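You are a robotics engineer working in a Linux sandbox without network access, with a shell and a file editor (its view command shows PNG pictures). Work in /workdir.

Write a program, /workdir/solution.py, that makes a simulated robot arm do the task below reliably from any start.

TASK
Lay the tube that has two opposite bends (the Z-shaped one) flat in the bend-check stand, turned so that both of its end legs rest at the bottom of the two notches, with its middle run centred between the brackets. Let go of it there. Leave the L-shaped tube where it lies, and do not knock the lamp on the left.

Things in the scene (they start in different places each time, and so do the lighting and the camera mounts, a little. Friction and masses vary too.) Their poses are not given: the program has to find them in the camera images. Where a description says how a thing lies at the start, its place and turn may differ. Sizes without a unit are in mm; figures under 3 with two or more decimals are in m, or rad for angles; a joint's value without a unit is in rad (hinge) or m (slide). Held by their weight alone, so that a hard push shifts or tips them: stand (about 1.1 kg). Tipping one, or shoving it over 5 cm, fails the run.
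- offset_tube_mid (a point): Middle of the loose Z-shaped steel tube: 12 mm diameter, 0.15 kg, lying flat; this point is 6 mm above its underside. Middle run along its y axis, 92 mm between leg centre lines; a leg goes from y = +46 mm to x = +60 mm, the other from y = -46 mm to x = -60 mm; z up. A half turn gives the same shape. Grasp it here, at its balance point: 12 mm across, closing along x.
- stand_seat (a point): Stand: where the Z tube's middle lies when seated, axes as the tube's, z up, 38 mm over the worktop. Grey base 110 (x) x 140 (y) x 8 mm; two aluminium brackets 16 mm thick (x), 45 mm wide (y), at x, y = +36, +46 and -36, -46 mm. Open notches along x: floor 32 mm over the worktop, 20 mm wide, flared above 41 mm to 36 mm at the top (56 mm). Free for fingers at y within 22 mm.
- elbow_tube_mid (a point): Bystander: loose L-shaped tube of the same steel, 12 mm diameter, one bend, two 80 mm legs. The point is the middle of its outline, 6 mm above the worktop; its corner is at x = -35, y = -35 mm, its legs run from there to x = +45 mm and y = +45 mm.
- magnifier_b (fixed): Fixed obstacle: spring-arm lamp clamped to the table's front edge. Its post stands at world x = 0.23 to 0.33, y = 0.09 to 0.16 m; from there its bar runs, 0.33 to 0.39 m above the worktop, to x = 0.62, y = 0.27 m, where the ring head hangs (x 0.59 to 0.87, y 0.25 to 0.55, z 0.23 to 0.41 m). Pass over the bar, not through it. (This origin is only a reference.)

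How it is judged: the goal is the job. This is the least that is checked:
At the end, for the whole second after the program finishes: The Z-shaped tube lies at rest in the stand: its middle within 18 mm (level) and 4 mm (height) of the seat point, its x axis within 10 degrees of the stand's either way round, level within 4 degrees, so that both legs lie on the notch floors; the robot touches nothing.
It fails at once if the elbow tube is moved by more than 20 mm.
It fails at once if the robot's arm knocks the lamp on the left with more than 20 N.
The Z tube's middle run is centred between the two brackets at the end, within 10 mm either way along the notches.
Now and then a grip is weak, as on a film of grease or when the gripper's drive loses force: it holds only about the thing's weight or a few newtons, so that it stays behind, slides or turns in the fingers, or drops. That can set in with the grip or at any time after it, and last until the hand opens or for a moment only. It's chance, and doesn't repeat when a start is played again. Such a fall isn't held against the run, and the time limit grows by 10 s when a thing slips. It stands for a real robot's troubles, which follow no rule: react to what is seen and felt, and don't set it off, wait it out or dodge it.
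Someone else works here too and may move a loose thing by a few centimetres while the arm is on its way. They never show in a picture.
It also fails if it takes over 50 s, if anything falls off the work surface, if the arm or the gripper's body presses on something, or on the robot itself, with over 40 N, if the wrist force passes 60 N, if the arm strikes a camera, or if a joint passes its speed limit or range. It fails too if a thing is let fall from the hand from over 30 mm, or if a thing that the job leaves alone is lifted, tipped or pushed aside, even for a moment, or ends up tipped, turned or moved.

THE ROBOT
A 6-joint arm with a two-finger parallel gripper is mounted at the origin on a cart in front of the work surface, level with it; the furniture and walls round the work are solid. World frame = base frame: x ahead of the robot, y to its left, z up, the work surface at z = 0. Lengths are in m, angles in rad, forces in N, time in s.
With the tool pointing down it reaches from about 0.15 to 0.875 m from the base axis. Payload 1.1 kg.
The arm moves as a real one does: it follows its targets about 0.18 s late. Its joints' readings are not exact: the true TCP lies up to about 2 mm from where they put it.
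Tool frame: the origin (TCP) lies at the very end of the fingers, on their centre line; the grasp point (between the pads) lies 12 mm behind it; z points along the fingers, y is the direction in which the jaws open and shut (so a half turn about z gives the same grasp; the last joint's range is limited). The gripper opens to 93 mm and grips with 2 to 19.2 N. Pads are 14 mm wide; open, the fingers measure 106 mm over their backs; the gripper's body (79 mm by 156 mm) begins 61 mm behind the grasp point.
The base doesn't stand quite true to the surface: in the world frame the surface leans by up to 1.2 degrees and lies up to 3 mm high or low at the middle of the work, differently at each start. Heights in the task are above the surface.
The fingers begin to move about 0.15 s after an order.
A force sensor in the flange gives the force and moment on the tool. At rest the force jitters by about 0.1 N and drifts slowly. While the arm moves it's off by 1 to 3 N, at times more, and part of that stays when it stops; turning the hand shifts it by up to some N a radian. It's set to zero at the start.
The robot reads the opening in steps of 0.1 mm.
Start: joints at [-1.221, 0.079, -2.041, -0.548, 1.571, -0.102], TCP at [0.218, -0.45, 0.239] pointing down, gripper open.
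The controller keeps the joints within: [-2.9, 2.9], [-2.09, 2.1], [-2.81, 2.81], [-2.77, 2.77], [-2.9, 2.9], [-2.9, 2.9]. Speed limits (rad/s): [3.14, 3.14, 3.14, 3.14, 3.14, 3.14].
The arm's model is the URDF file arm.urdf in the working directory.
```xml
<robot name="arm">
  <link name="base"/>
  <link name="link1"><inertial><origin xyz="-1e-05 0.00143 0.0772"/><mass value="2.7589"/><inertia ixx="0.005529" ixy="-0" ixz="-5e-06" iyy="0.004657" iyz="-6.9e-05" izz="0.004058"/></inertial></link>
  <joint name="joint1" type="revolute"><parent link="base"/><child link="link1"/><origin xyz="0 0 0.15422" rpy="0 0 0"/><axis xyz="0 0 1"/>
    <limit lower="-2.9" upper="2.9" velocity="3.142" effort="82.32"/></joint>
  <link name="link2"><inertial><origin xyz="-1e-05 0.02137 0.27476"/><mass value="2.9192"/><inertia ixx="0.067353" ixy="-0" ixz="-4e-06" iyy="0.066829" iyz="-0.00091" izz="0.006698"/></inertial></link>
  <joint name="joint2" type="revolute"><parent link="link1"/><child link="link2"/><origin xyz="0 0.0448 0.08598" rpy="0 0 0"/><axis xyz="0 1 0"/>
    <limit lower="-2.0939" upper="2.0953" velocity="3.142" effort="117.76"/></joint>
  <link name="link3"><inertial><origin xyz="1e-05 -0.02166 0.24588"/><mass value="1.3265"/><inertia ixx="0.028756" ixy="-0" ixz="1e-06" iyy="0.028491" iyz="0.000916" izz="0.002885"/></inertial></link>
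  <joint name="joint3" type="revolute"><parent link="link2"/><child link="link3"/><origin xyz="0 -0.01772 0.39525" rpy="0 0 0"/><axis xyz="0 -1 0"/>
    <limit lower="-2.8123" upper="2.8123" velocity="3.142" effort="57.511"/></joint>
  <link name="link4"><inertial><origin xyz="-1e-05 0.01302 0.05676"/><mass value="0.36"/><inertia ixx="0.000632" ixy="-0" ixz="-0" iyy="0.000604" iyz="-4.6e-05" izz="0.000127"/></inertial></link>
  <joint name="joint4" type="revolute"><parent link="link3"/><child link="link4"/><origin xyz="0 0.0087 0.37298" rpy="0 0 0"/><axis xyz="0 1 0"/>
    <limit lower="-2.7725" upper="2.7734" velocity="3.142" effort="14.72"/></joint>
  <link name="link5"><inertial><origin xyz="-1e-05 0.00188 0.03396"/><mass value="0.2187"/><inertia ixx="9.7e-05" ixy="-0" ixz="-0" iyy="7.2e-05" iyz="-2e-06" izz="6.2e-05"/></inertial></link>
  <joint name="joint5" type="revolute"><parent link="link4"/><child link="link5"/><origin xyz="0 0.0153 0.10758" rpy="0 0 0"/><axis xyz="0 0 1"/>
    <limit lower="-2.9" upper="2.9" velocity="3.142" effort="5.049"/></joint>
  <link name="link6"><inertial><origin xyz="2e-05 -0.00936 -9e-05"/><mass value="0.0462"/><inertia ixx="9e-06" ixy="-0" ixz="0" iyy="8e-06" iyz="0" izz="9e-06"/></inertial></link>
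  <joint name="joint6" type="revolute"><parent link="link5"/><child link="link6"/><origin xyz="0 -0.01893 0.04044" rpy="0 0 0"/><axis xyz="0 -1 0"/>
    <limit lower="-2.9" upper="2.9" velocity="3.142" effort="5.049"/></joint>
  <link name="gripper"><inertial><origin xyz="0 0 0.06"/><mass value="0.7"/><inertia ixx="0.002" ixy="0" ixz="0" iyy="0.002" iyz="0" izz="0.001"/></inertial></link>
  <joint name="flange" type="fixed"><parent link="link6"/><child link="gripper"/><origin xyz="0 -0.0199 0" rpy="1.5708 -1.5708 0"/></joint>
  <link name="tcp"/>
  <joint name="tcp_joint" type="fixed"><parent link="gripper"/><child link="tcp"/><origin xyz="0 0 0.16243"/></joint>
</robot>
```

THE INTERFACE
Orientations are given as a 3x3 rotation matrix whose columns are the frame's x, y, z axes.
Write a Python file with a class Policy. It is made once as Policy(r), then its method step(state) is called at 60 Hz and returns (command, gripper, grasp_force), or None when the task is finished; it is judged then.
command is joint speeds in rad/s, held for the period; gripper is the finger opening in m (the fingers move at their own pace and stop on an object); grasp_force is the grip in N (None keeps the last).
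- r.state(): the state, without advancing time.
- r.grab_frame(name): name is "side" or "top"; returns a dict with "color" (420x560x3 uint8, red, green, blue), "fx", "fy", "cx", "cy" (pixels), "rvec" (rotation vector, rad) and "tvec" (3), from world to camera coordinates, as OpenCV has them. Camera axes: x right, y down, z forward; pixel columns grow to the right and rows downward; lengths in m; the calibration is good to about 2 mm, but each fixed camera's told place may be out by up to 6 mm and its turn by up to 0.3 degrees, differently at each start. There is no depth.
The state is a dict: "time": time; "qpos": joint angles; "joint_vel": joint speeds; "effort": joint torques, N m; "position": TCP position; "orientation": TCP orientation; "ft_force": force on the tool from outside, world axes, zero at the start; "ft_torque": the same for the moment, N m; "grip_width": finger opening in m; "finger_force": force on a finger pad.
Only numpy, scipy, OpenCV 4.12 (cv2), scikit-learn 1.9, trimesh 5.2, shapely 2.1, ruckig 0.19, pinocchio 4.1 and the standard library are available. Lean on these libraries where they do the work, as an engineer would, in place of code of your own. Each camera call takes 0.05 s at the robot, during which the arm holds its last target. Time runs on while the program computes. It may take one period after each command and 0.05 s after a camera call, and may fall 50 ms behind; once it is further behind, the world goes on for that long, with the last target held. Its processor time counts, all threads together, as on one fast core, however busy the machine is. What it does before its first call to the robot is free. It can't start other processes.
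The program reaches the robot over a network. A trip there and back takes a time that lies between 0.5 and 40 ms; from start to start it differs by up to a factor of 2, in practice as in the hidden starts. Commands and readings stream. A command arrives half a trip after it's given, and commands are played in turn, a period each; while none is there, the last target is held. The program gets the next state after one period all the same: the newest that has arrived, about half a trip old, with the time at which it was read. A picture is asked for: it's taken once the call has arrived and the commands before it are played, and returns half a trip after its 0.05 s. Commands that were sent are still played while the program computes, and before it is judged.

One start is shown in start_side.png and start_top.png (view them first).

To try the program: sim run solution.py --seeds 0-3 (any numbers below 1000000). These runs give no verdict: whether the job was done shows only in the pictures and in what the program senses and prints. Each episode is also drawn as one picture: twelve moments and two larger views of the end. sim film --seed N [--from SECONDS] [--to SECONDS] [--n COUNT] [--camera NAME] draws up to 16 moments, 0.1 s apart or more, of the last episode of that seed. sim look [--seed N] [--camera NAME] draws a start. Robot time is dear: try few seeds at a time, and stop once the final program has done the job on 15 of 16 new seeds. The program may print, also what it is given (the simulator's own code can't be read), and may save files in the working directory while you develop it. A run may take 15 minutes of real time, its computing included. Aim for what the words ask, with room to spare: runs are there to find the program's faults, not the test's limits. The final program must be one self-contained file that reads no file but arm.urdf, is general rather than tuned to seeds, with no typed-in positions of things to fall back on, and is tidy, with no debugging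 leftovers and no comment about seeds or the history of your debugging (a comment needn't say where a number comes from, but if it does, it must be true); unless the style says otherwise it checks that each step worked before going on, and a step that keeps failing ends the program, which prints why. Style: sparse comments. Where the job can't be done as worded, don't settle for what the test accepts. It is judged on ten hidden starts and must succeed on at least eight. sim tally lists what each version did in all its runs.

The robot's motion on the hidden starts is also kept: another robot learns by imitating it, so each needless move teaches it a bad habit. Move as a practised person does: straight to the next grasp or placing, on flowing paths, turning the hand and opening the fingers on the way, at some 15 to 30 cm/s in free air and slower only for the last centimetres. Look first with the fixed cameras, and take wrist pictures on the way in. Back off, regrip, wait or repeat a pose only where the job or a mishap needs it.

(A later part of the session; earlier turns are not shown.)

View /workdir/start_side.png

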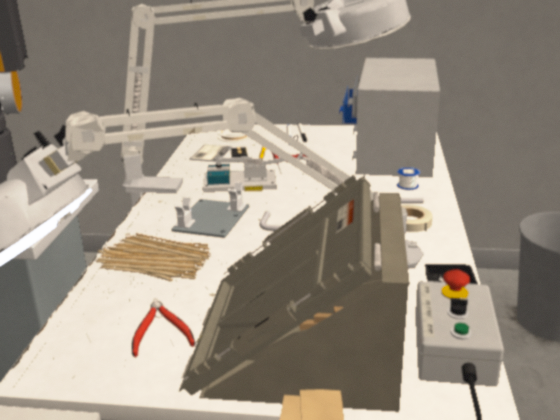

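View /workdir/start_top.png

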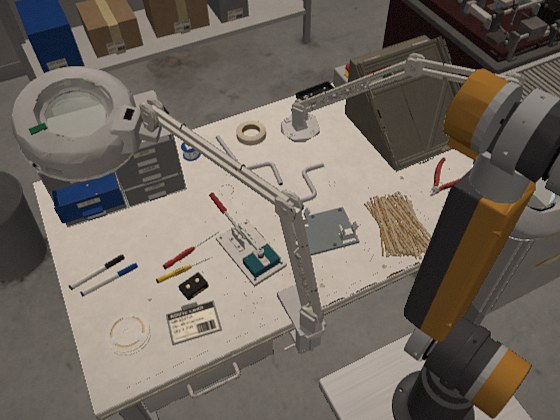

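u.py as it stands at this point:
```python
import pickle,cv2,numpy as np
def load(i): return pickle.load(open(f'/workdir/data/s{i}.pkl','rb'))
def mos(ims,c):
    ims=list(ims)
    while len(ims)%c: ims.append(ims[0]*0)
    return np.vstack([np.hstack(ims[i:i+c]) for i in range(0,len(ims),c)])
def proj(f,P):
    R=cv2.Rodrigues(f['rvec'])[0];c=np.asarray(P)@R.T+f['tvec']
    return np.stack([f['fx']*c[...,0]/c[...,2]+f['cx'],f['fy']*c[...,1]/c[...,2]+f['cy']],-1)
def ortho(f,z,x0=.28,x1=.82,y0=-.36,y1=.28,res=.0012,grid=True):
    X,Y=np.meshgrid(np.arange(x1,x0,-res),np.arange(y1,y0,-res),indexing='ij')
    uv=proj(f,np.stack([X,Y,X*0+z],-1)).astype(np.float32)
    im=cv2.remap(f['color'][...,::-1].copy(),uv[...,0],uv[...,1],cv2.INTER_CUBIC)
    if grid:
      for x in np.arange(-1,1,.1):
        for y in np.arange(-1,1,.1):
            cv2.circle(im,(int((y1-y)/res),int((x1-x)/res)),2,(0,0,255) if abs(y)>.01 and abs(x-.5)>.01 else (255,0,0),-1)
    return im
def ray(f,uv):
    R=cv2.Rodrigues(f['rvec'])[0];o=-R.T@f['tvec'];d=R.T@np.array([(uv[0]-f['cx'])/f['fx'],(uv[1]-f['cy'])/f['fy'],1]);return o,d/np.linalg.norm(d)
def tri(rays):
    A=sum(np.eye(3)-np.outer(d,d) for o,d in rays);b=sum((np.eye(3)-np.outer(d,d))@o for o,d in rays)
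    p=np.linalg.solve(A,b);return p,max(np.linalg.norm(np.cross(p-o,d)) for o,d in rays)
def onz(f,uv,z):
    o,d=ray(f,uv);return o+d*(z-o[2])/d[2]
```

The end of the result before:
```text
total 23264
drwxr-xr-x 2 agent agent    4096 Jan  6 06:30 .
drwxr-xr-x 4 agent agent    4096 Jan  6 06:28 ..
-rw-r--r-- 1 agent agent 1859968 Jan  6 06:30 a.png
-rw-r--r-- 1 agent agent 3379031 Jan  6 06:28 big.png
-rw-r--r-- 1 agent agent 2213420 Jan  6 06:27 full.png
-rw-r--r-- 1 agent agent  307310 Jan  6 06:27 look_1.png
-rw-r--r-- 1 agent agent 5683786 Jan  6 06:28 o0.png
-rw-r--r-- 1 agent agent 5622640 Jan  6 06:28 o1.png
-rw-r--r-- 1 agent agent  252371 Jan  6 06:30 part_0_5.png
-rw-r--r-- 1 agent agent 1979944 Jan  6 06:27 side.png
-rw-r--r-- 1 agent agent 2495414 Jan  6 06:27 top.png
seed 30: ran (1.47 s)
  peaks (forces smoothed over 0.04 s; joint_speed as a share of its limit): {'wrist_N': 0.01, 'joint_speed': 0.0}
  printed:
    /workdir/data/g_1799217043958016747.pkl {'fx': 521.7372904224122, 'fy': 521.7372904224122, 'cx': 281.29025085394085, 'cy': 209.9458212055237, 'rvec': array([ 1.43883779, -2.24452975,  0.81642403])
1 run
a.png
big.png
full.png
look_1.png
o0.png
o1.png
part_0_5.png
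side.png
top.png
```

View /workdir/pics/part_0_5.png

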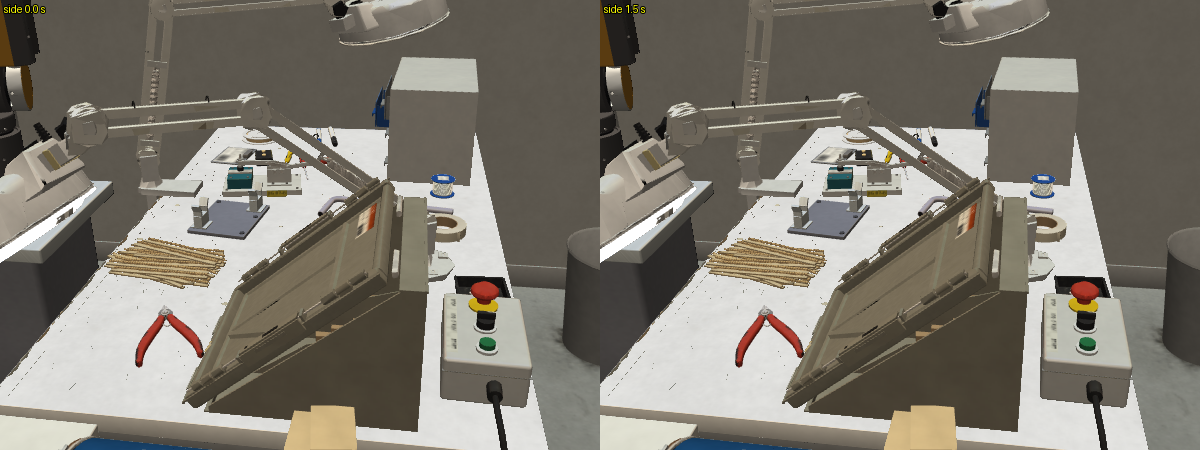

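```bash
cd /workdir; cat > explore.py <<'E'
import numpy as np, pickle, time, pinocchio as pin
from scipy.spatial.transform import Rotation as Ro
M=pin.buildModelFromUrdf('arm.urdf');D=M.createData();F=M.getFrameId('tcp')
def ik(p,R,q):
    q=q.copy()
    for _ in range(20):
        J=pin.computeFrameJacobian(M,D,q,F,pin.LOCAL_WORLD_ALIGNED);pin.framesForwardKinematics(M,D,q);T=D.oMf[F]
        e=np.r_[p-T.translation,pin.log3(R@T.rotation.T)]
        if np.abs(e).max()<1e-6:break
        q+=np.linalg.solve(J,e)
    return q
def down(a): return Ro.from_euler('z',a).as_matrix()@np.diag([1.,-1,-1])
class Policy:
    def __init__(s,r): s.r=r;s.g=s.run();s.log=[];s.shots=[]
    def step(s,st):
        s.st=st
        return next(s.g,None)
    def run(s):
        q=s.st['qpos'].copy();p=s.st['position'].copy();a=np.arctan2(*s.st['orientation'][1::-1,0])
        W=[((.28,-.30,.26),-1.1,.093,0),((.47,-.12,.14),-1.57,.04,1),((.58,-.09,.08),-0.8,.04,1),((.58,-.09,.08),0,.04,1),((.58,-.09,.08),.8,.04,1),((.48,-.04,.09),0,.012,1),((.48,-.04,.09),-1.57,.093,1),((.48,-.04,.09),-1.57,.012,1)]
        for p1,a1,w,sh in W:
            p1=np.array(p1);n=int(60*max(.6,np.linalg.norm(p1-p)/.2,abs(a1-a)/1.2))
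            for i in range(n+(30 if sh else 0)):
                t=min(1,(i+1)/n);u=t*t*(3-2*t)
                q1=ik(p+(p1-p)*u,down(a+(a1-a)*u),q);v=(q1-q)*60;q=q1
                s.log.append((s.st,q.copy()))
                yield v,w,10
            p,a=p1,a1
            if sh:
                s.shots.append(dict(st=s.st,top=s.r.grab_frame('top'),side=s.r.grab_frame('side'),q=q))
        pickle.dump((s.log,s.shots),open('data/ex_%d.pkl'%time.time_ns(),'wb'))
E
sim run explore.py --seeds 4; mv data/ex_*.pkl data/ex4.pkl; rm data/g_*; ls pics
python - <<'E'
from u import *
log,sh=pickle.load(open('data/ex4.pkl','rb'))
np.set_printoptions(precision=4,suppress=True,linewidth=150)
for s in sh: print(s['st']['qpos']-s['q'],s['st']['position'],s['st']['ft_force'],s['st']['grip_width'])
for n in('top','side'):
    ims=[]
    for s in sh:
        f=s[n];c=proj(f,s['st']['position']+[0,0,.07]).astype(int);k=5 if n=='top' else 3;h=300//k
        im=cv2.getRectSubPix(f['color'][...,::-1].copy(),(2*h+1,2*h+1),(float(c[0]),float(c[1])));im=cv2.resize(im,None,fx=k,fy=k,interpolation=cv2.INTER_CUBIC)
        u=(proj(f,s['st']['position'])-c+h+.5)*k;cv2.circle(im,tuple(u.astype(int)),3,(0,0,255),-1);ims.append(im)
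    cv2.imwrite(f'pics/e{n}.png',mos(ims,3))
cv2.imwrite('pics/a.png',mos([cv2.resize(sh[i][n]['color'][...,::-1],None,fx=1.6,fy=1.6) for i in(2,4) for n in('top','side')],2))
t=np.array([l[0]['time'] for l in log]);Q=np.array([l[0]['qpos'] for l in log]);C=np.array([l[1] for l in log])
for i in range(0,150,4):print(i,t[i],C[i,0],Q[i,0],log[i][0]['ft_force'],log[i][0]['grip_width'])
print(np.diff(t)[np.diff(t)>.02])
E
```

View /workdir/pics/etop.png

View /workdir/pics/eside.png

View /workdir/pics/a.png

```text
seed 4: ran (12.44 s)
  peaks (forces smoothed over 0.04 s; joint_speed as a share of its limit): {'wrist_N': 15.27, 'joint_speed': 0.57}
seed 4 drawn, picture: /workdir/pics/film_34_4.png
1 run
a.png
big.png
film_34_4.png
full.png
look_1.png
o0.png
o1.png
part_0_5.png
side.png
top.png
[-0.0007 -0.0012  0.0007 -0.0007 -0.0001 -0.0001] [ 0.4705 -0.1206  0.141 ] [-0.5486  1.8431  0.3237] 0.04
[-0.0004 -0.0013  0.0007 -0.0009  0.0002  0.0007] [ 0.5807 -0.0904  0.0812] [ 0.7663  0.0307 -0.0955] 0.04
[-0.     -0.0004  0.0012 -0.0009  0.0002  0.0007] [ 0.5808 -0.0902  0.0808] [ 2.9052 -0.6504  0.0262] 0.04
[-0.0001  0.0001  0.0011 -0.001   0.      0.0006] [ 0.5807 -0.0902  0.0805] [ 4.7311 -0.133   0.511 ] 0.04
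[-0.0001  0.0011  0.0024 -0.0007 -0.     -0.0009] [ 0.4812 -0.0403  0.0904] [ 4.6748 -0.7376 -0.5458] 0.012
[-0.0001 -0.0001  0.0013 -0.0009 -0.0001 -0.0004] [ 0.4808 -0.0402  0.0906] [1.0909 0.8604 0.1666] 0.093
[ 0.0002 -0.0005  0.001  -0.0009 -0.0001  0.    ] [ 0.4808 -0.0401  0.0907] [0.7562 1.3002 0.2083] 0.012
0 0.0 -1.2210105791371948 -1.2212961540086555 [0. 0. 0.] 0.0931
4 0.0667 -1.214583685428634 -1.2213206311115907 [ 0.2206 -0.1766  0.0285] 0.0931
8 0.1333 -1.2005607440839976 -1.2212051388052712 [ 0.403  -0.2745 -0.0322] 0.0931
12 0.2 -1.1799549198115917 -1.218791761079965 [-0.203  -1.1238  0.2778] 0.093
16 0.2667 -1.1537450084723897 -1.2108072186650476 [ 0.5752 -0.8771 -0.0272] 0.093
20 0.3333 -1.123039131432099 -1.1961740818668063 [-0.3107 -0.9729 -1.0882] 0.093
24 0.4 -1.0892145794552164 -1.1756457551543573 [-0.5679  0.012   0.3902] 0.093
28 0.4667 -1.0540230111888798 -1.1500471652976794 [ 0.0534  0.9292 -0.2078] 0.093
32 0.5333 -1.019641357403334 -1.1202173051082092 [ 0.5034 -0.1002 -0.9878] 0.093
36 0.6 -0.9886488675130741 -1.0903279114907982 [-15.2248  -8.8276   5.3117] 0.09290000000000001
40 0.6667 -0.9639216991426306 -1.0570191255521828 [ 1.0466 -0.3465  1.7259] 0.09290000000000001
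44 0.7333 -0.9484524949747555 -1.0224935456363198 [ 0.9134 -0.4918  0.1022] 0.093
48 0.8 -0.9444085064968949 -0.9927383468822574 [1.4371 0.7357 0.7867] 0.093
52 0.8667 -0.9384517670384471 -0.9698725595642262 [ 1.6367  1.9289 -0.6892] 0.093
56 0.9333 -0.9251666767047975 -0.9556198380518335 [0.781  1.0976 0.5057] 0.093
60 1.0 -0.9053000431816194 -0.9462998569955701 [0.6359 0.4666 0.295 ] 0.0882
64 1.0667 -0.8796113229383095 -0.9361220362802845 [1.0077 0.4547 1.0903] 0.0724
68 1.1333 -0.8488939633824334 -0.9216448185001591 [0.0786 0.3991 0.3614] 0.0536
72 1.2 -0.813988049269876 -0.9016991285328645 [-0.2405 -0.3036 -0.4521] 0.043300000000000005
76 1.2667 -0.775782990691057 -0.8765025067097021 [ 0.4223 -0.1913  0.1632] 0.0408
80 1.3333 -0.7352084911690796 -0.8464226118362149 [0.6982 0.1488 0.9598] 0.0402
84 1.4 -0.6932146994934328 -0.8122226636282099 [ 0.3161 -0.2411 -0.4706] 0.04
88 1.4667 -0.6507447596599445 -0.774860435441209 [-0.0641  0.6866 -0.8881] 0.04
92 1.5333 -0.608704634977236 -0.735059338289976 [-0.3391 -0.4484 -0.5582] 0.04
96 1.6 -0.5679355778844786 -0.6938067869624122 [-0.2352  0.0304  0.3548] 0.04
100 1.6667 -0.5291938172213136 -0.6520788868826071 [-0.4974  1.31    1.0784] 0.04
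104 1.7333 -0.4931402846686539 -0.6107530193998084 [ 0.3253  0.095  -1.0004] 0.04
108 1.8 -0.4603411459440975 -0.5705615465359061 [ 0.316   0.2296 -0.1097] 0.04
112 1.8667 -0.4312781755600428 -0.5323990203598366 [ 1.13    1.3754 -0.3897] 0.04
116 1.9333 -0.4063669989796993 -0.49675922305321396 [ 0.9147 -0.3376  0.1657] 0.04
120 2.0 -0.38598098409641435 -0.46437247060888237 [0.3727 0.7098 0.901 ] 0.04
124 2.0667 -0.370478921023252 -0.4355645732039749 [0.3774 1.806  0.9944] 0.04
128 2.1333 -0.3602353171522454 -0.41088750355554 [-0.5656  1.8566  0.5316] 0.04
132 2.2 -0.35567271491179275 -0.390641703541135 [0.0707 1.8196 0.211 ] 0.04
136 2.2667 -0.3554768878561069 -0.3753761258838675 [-0.3892  1.0804 -0.4791] 0.04
140 2.3333 -0.3554768878561069 -0.36526097560634513 [0.0739 1.6617 0.1109] 0.04
144 2.4 -0.3554768878561069 -0.3600394965401449 [ 0.1969  1.2239 -0.0545] 0.04
148 2.4667 -0.3554768878561069 -0.35784960672039734 [-0.0389  1.04    0.1478] 0.04
[0.1417 0.1416 0.1417 0.1417 0.1416 0.1416]
```

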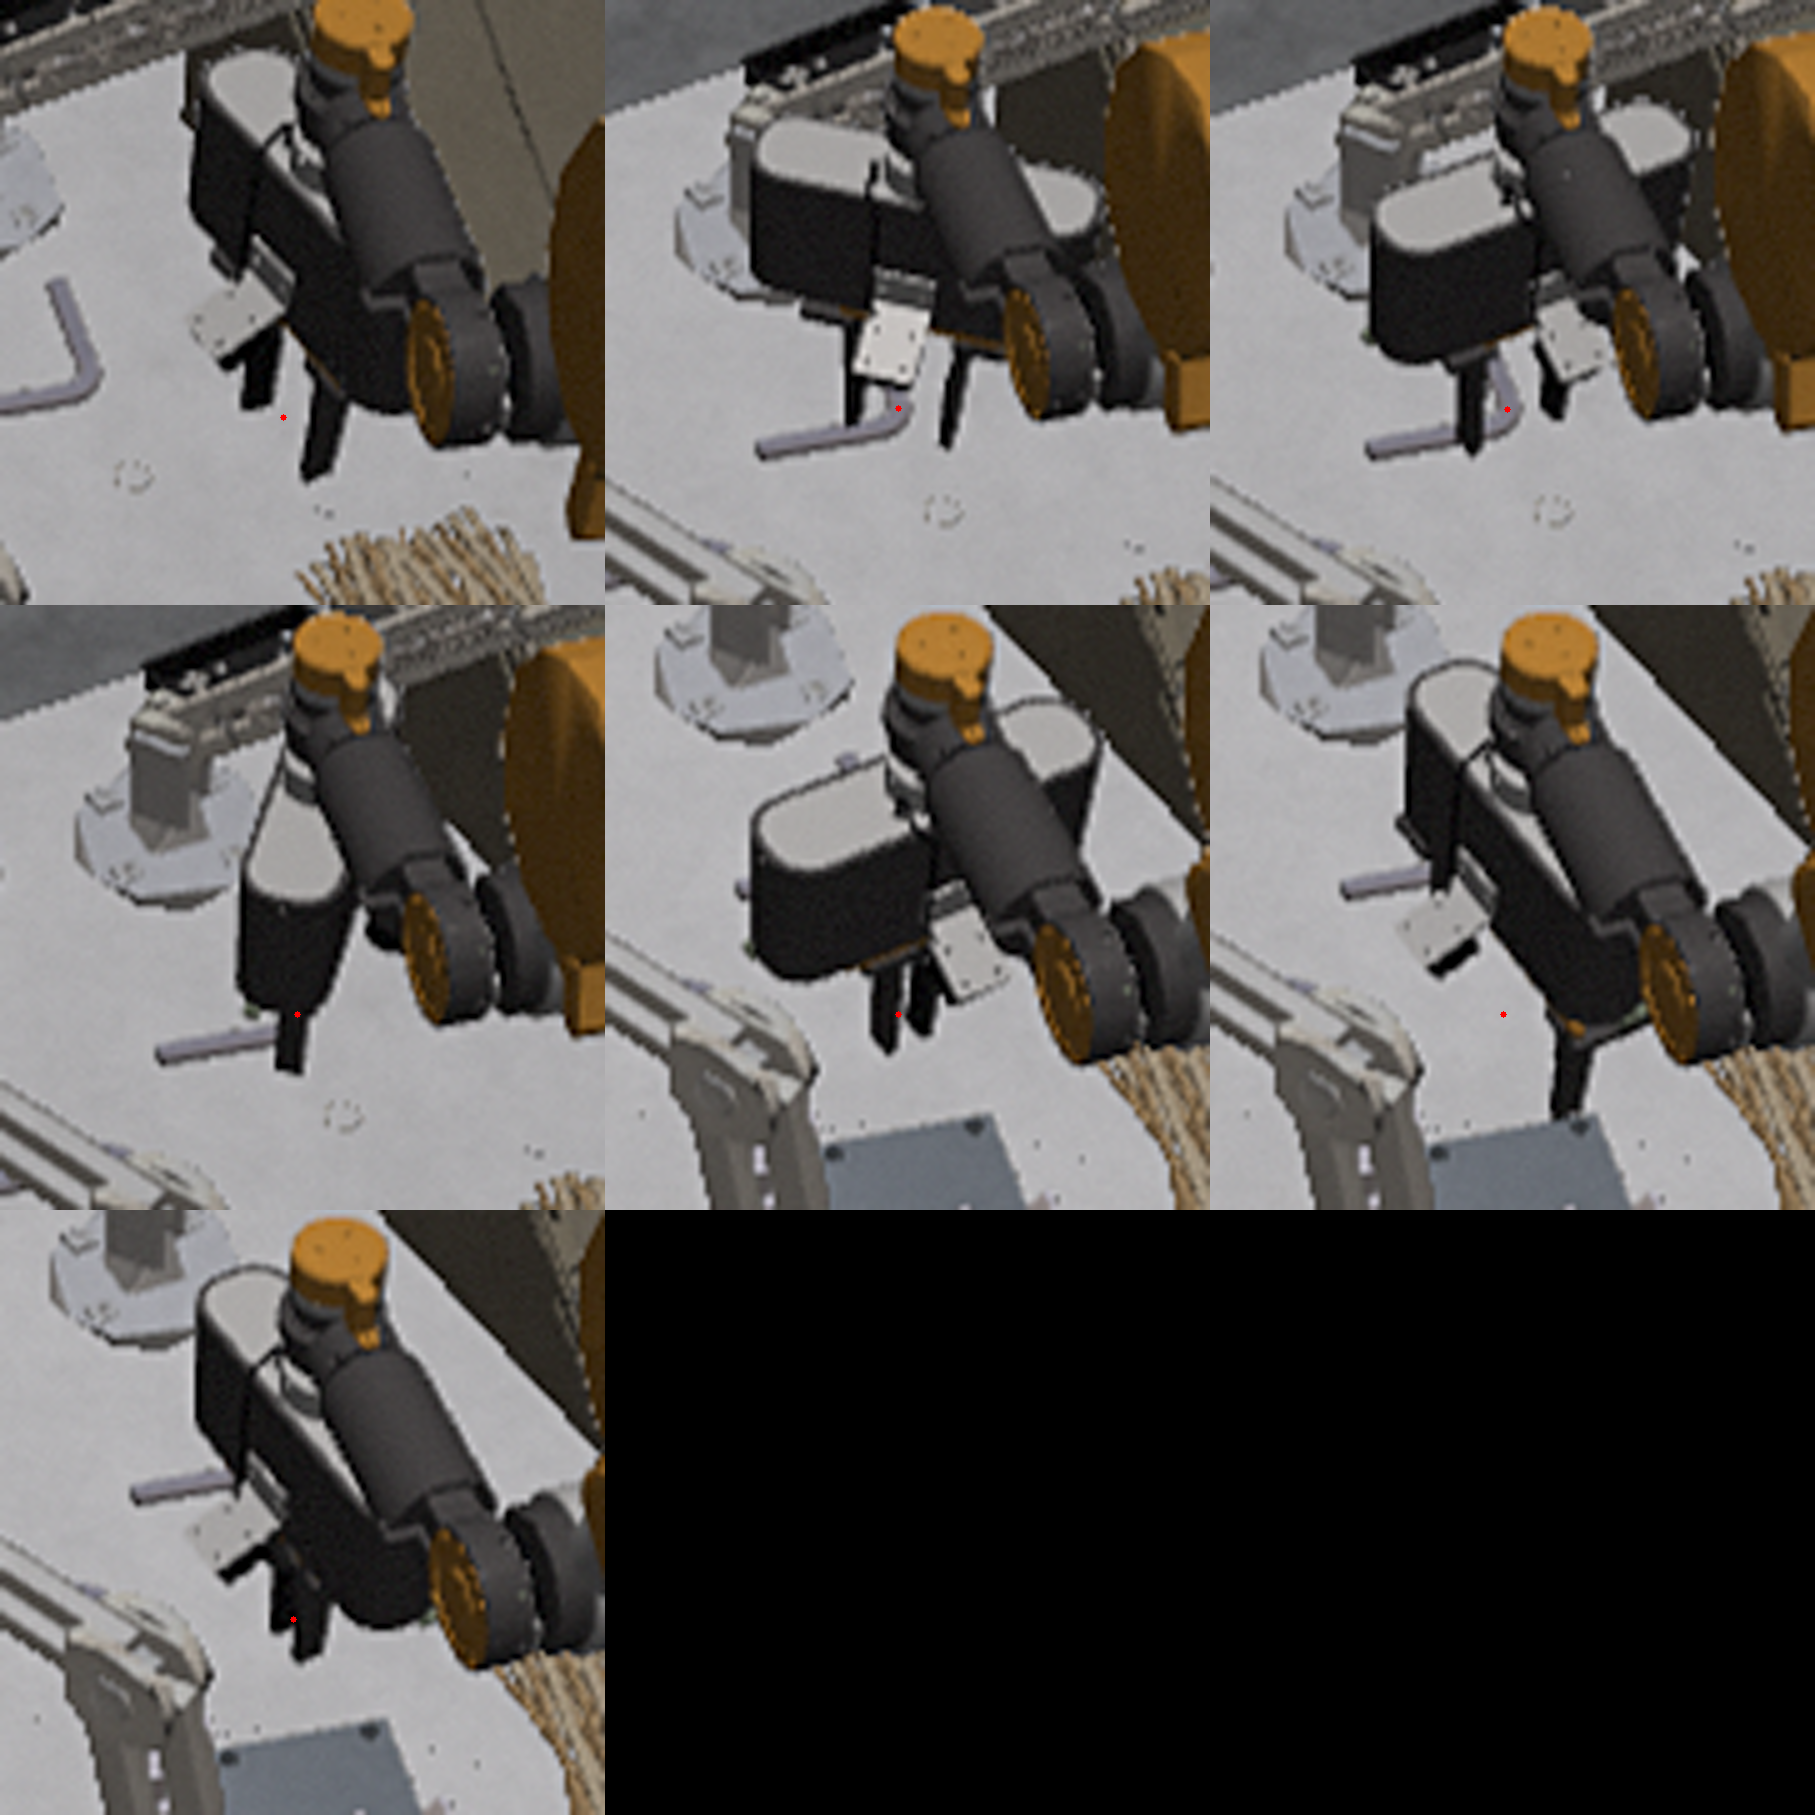

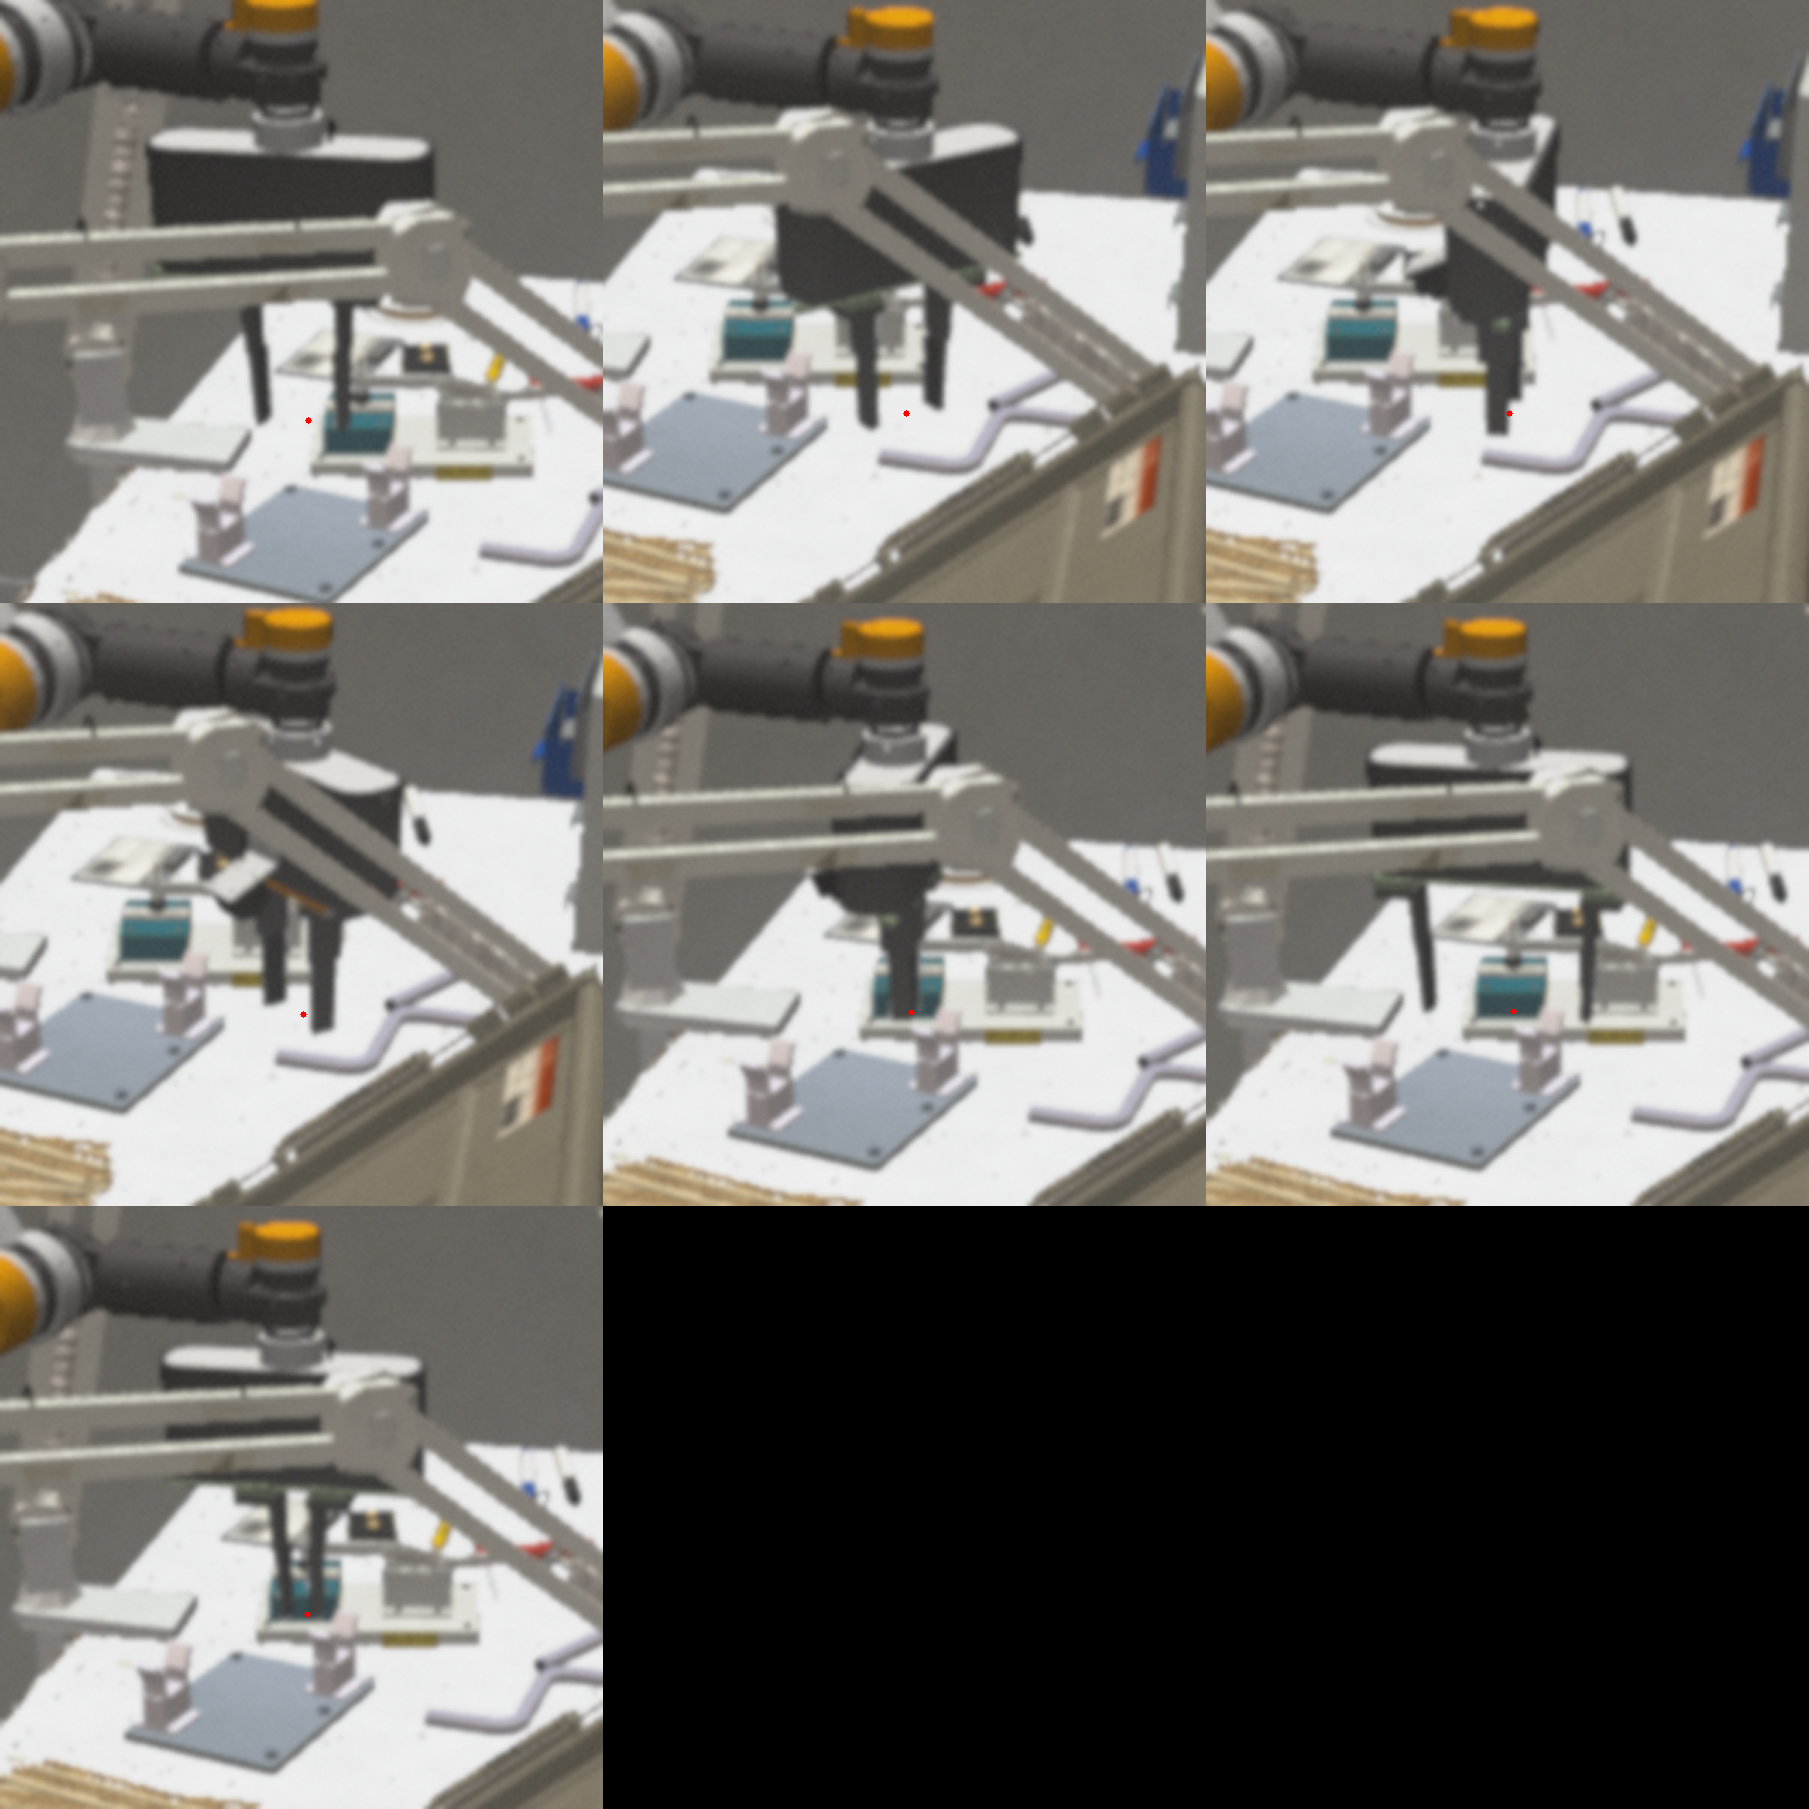

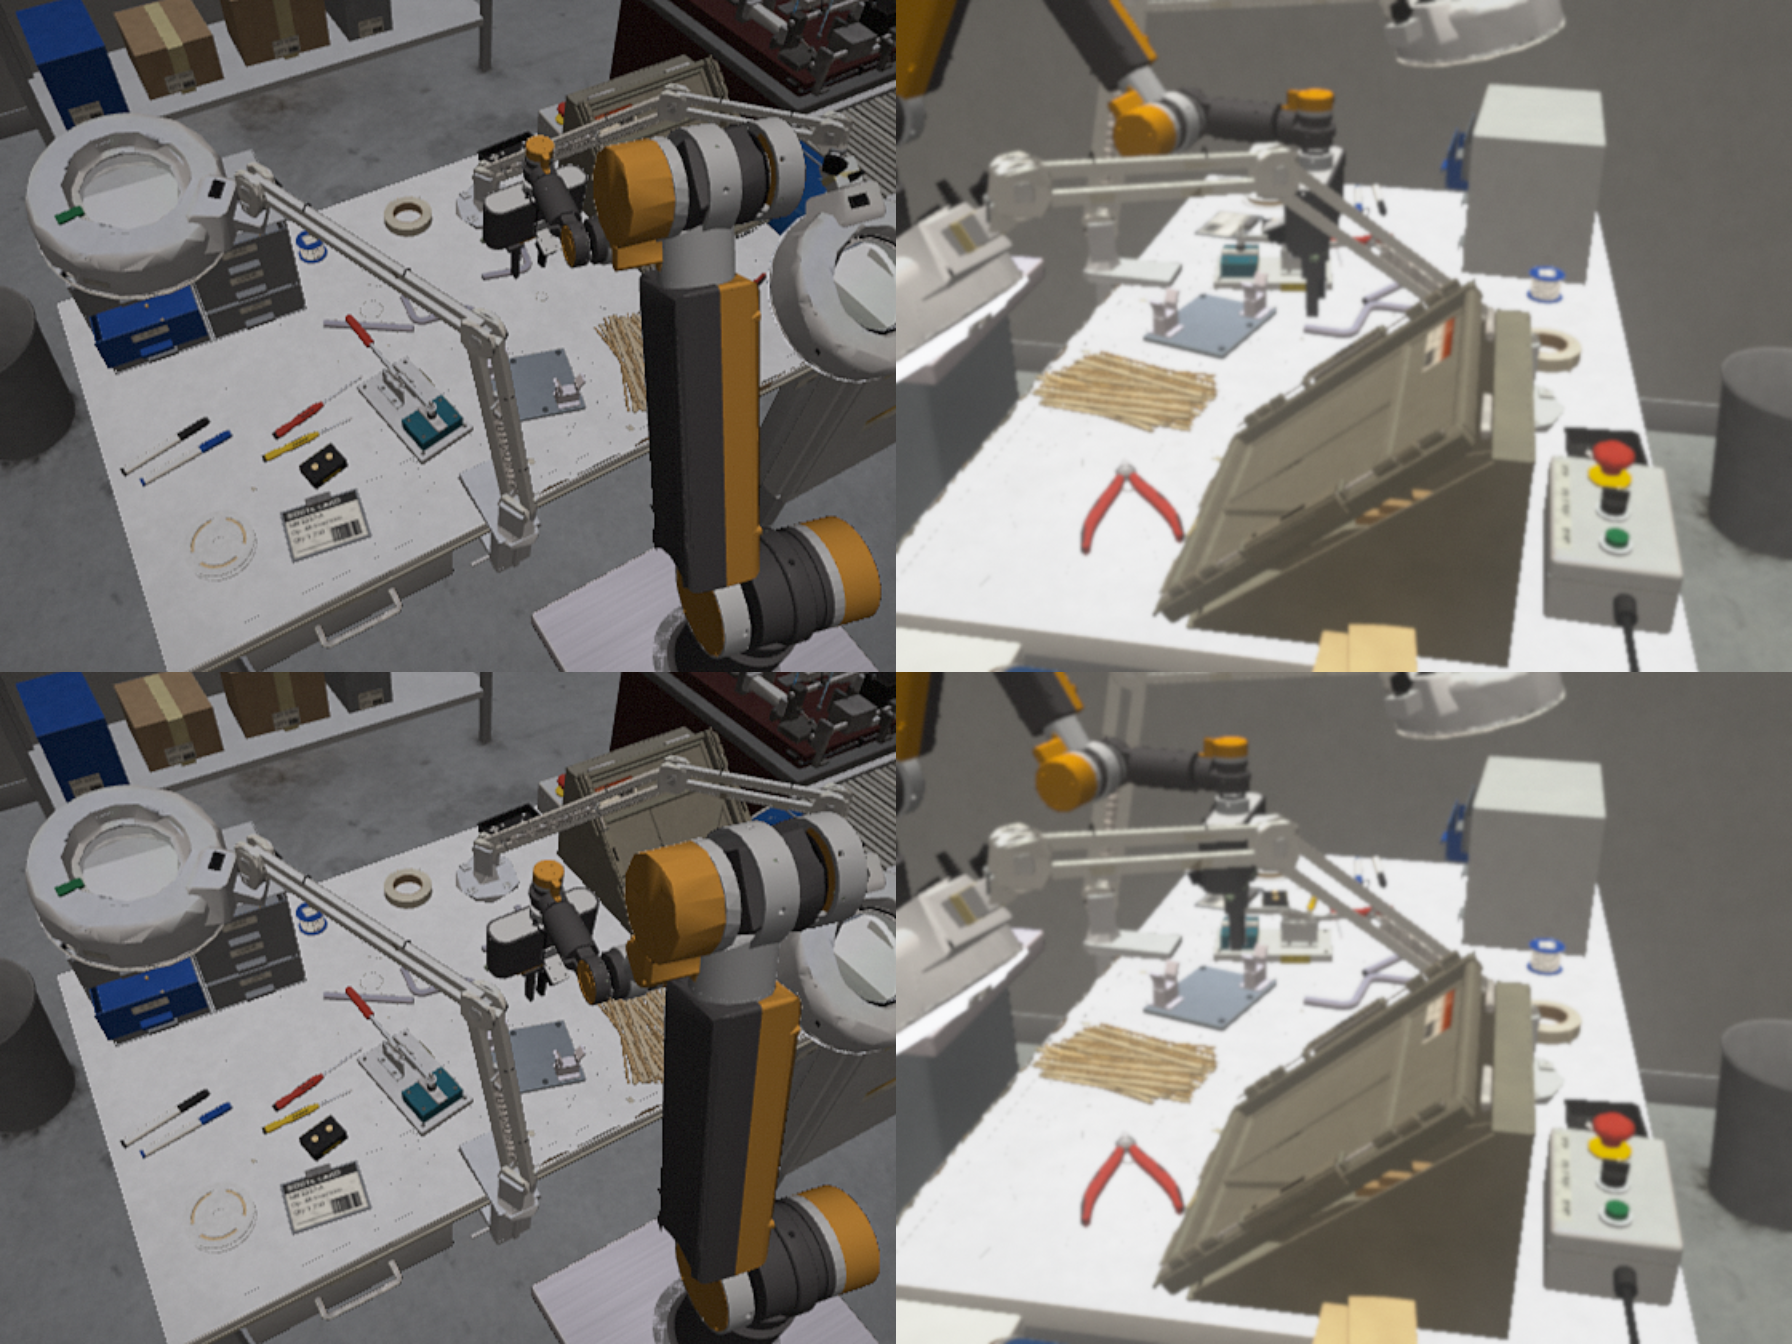

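```bash
cd /workdir; python - <<'E'
from u import *
log,sh=pickle.load(open('data/ex4.pkl','rb'))
np.set_printoptions(precision=4,suppress=True,linewidth=150)
for i in range(28,42):
    s=log[i][0];print(i,s['position'],s['ft_force'],s['ft_torque'])
s=sh[2]
a=cv2.resize(s['top']['color'][40:280,400:560,::-1],None,fx=5,fy=5,interpolation=cv2.INTER_CUBIC)
b=cv2.resize(s['side']['color'][60:300,0:200,::-1],None,fx=5,fy=5,interpolation=cv2.INTER_CUBIC)
cv2.imwrite('pics/a.png',np.hstack([cv2.convertScaleAbs(a,alpha=1.4),b]))
E
```

View /workdir/pics/a.png

View /workdir/pics/film_34_4.png

```text
28 [ 0.2372 -0.405   0.2453] [ 0.0534  0.9292 -0.2078] [-0.0249  0.0167 -0.0083]
29 [ 0.2389 -0.4009  0.2461] [0.2338 0.4452 0.0008] [-0.0114  0.0056 -0.0002]
30 [ 0.2407 -0.3967  0.2467] [0.6539 0.0981 0.0165] [ 0.0042 -0.0148 -0.0029]
31 [ 0.2426 -0.3924  0.2474] [ 0.401   0.4575 -0.264 ] [-0.0132 -0.0126 -0.0107]
32 [ 0.2444 -0.388   0.2481] [ 0.5034 -0.1002 -0.9878] [-0.0105 -0.0208  0.0024]
33 [ 0.246  -0.3838  0.2489] [-0.1159 -2.2051 -2.5809] [-0.7813  0.4501 -0.2222]
34 [ 0.2461 -0.3806  0.2497] [-10.4588 -11.031   -2.9133] [-1.963   1.8359 -0.354 ]
35 [ 0.2464 -0.3773  0.2507] [-16.2032 -11.3186   0.4532] [-1.8952  2.7378 -0.2517]
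36 [ 0.2477 -0.3736  0.2518] [-15.2248  -8.8276   5.3117] [-1.5121  2.7382 -0.102 ]
37 [ 0.2495 -0.3696  0.2529] [-13.6752  -7.7992   6.4097] [-1.1951  2.1288 -0.1779]
38 [ 0.2534 -0.3643  0.2538] [-1.0072 -0.7326  2.6302] [-0.1761  0.3195 -0.0135]
39 [ 0.2562 -0.3595  0.2546] [-0.1826 -1.3254  2.3157] [-0.1918  0.036  -0.0641]
40 [ 0.2585 -0.3547  0.2552] [ 1.0466 -0.3465  1.7259] [-0.0192 -0.0468  0.0092]
41 [ 0.2605 -0.35    0.2556] [0.3507 0.8254 0.2685] [ 0.0428 -0.0466 -0.0178]
```

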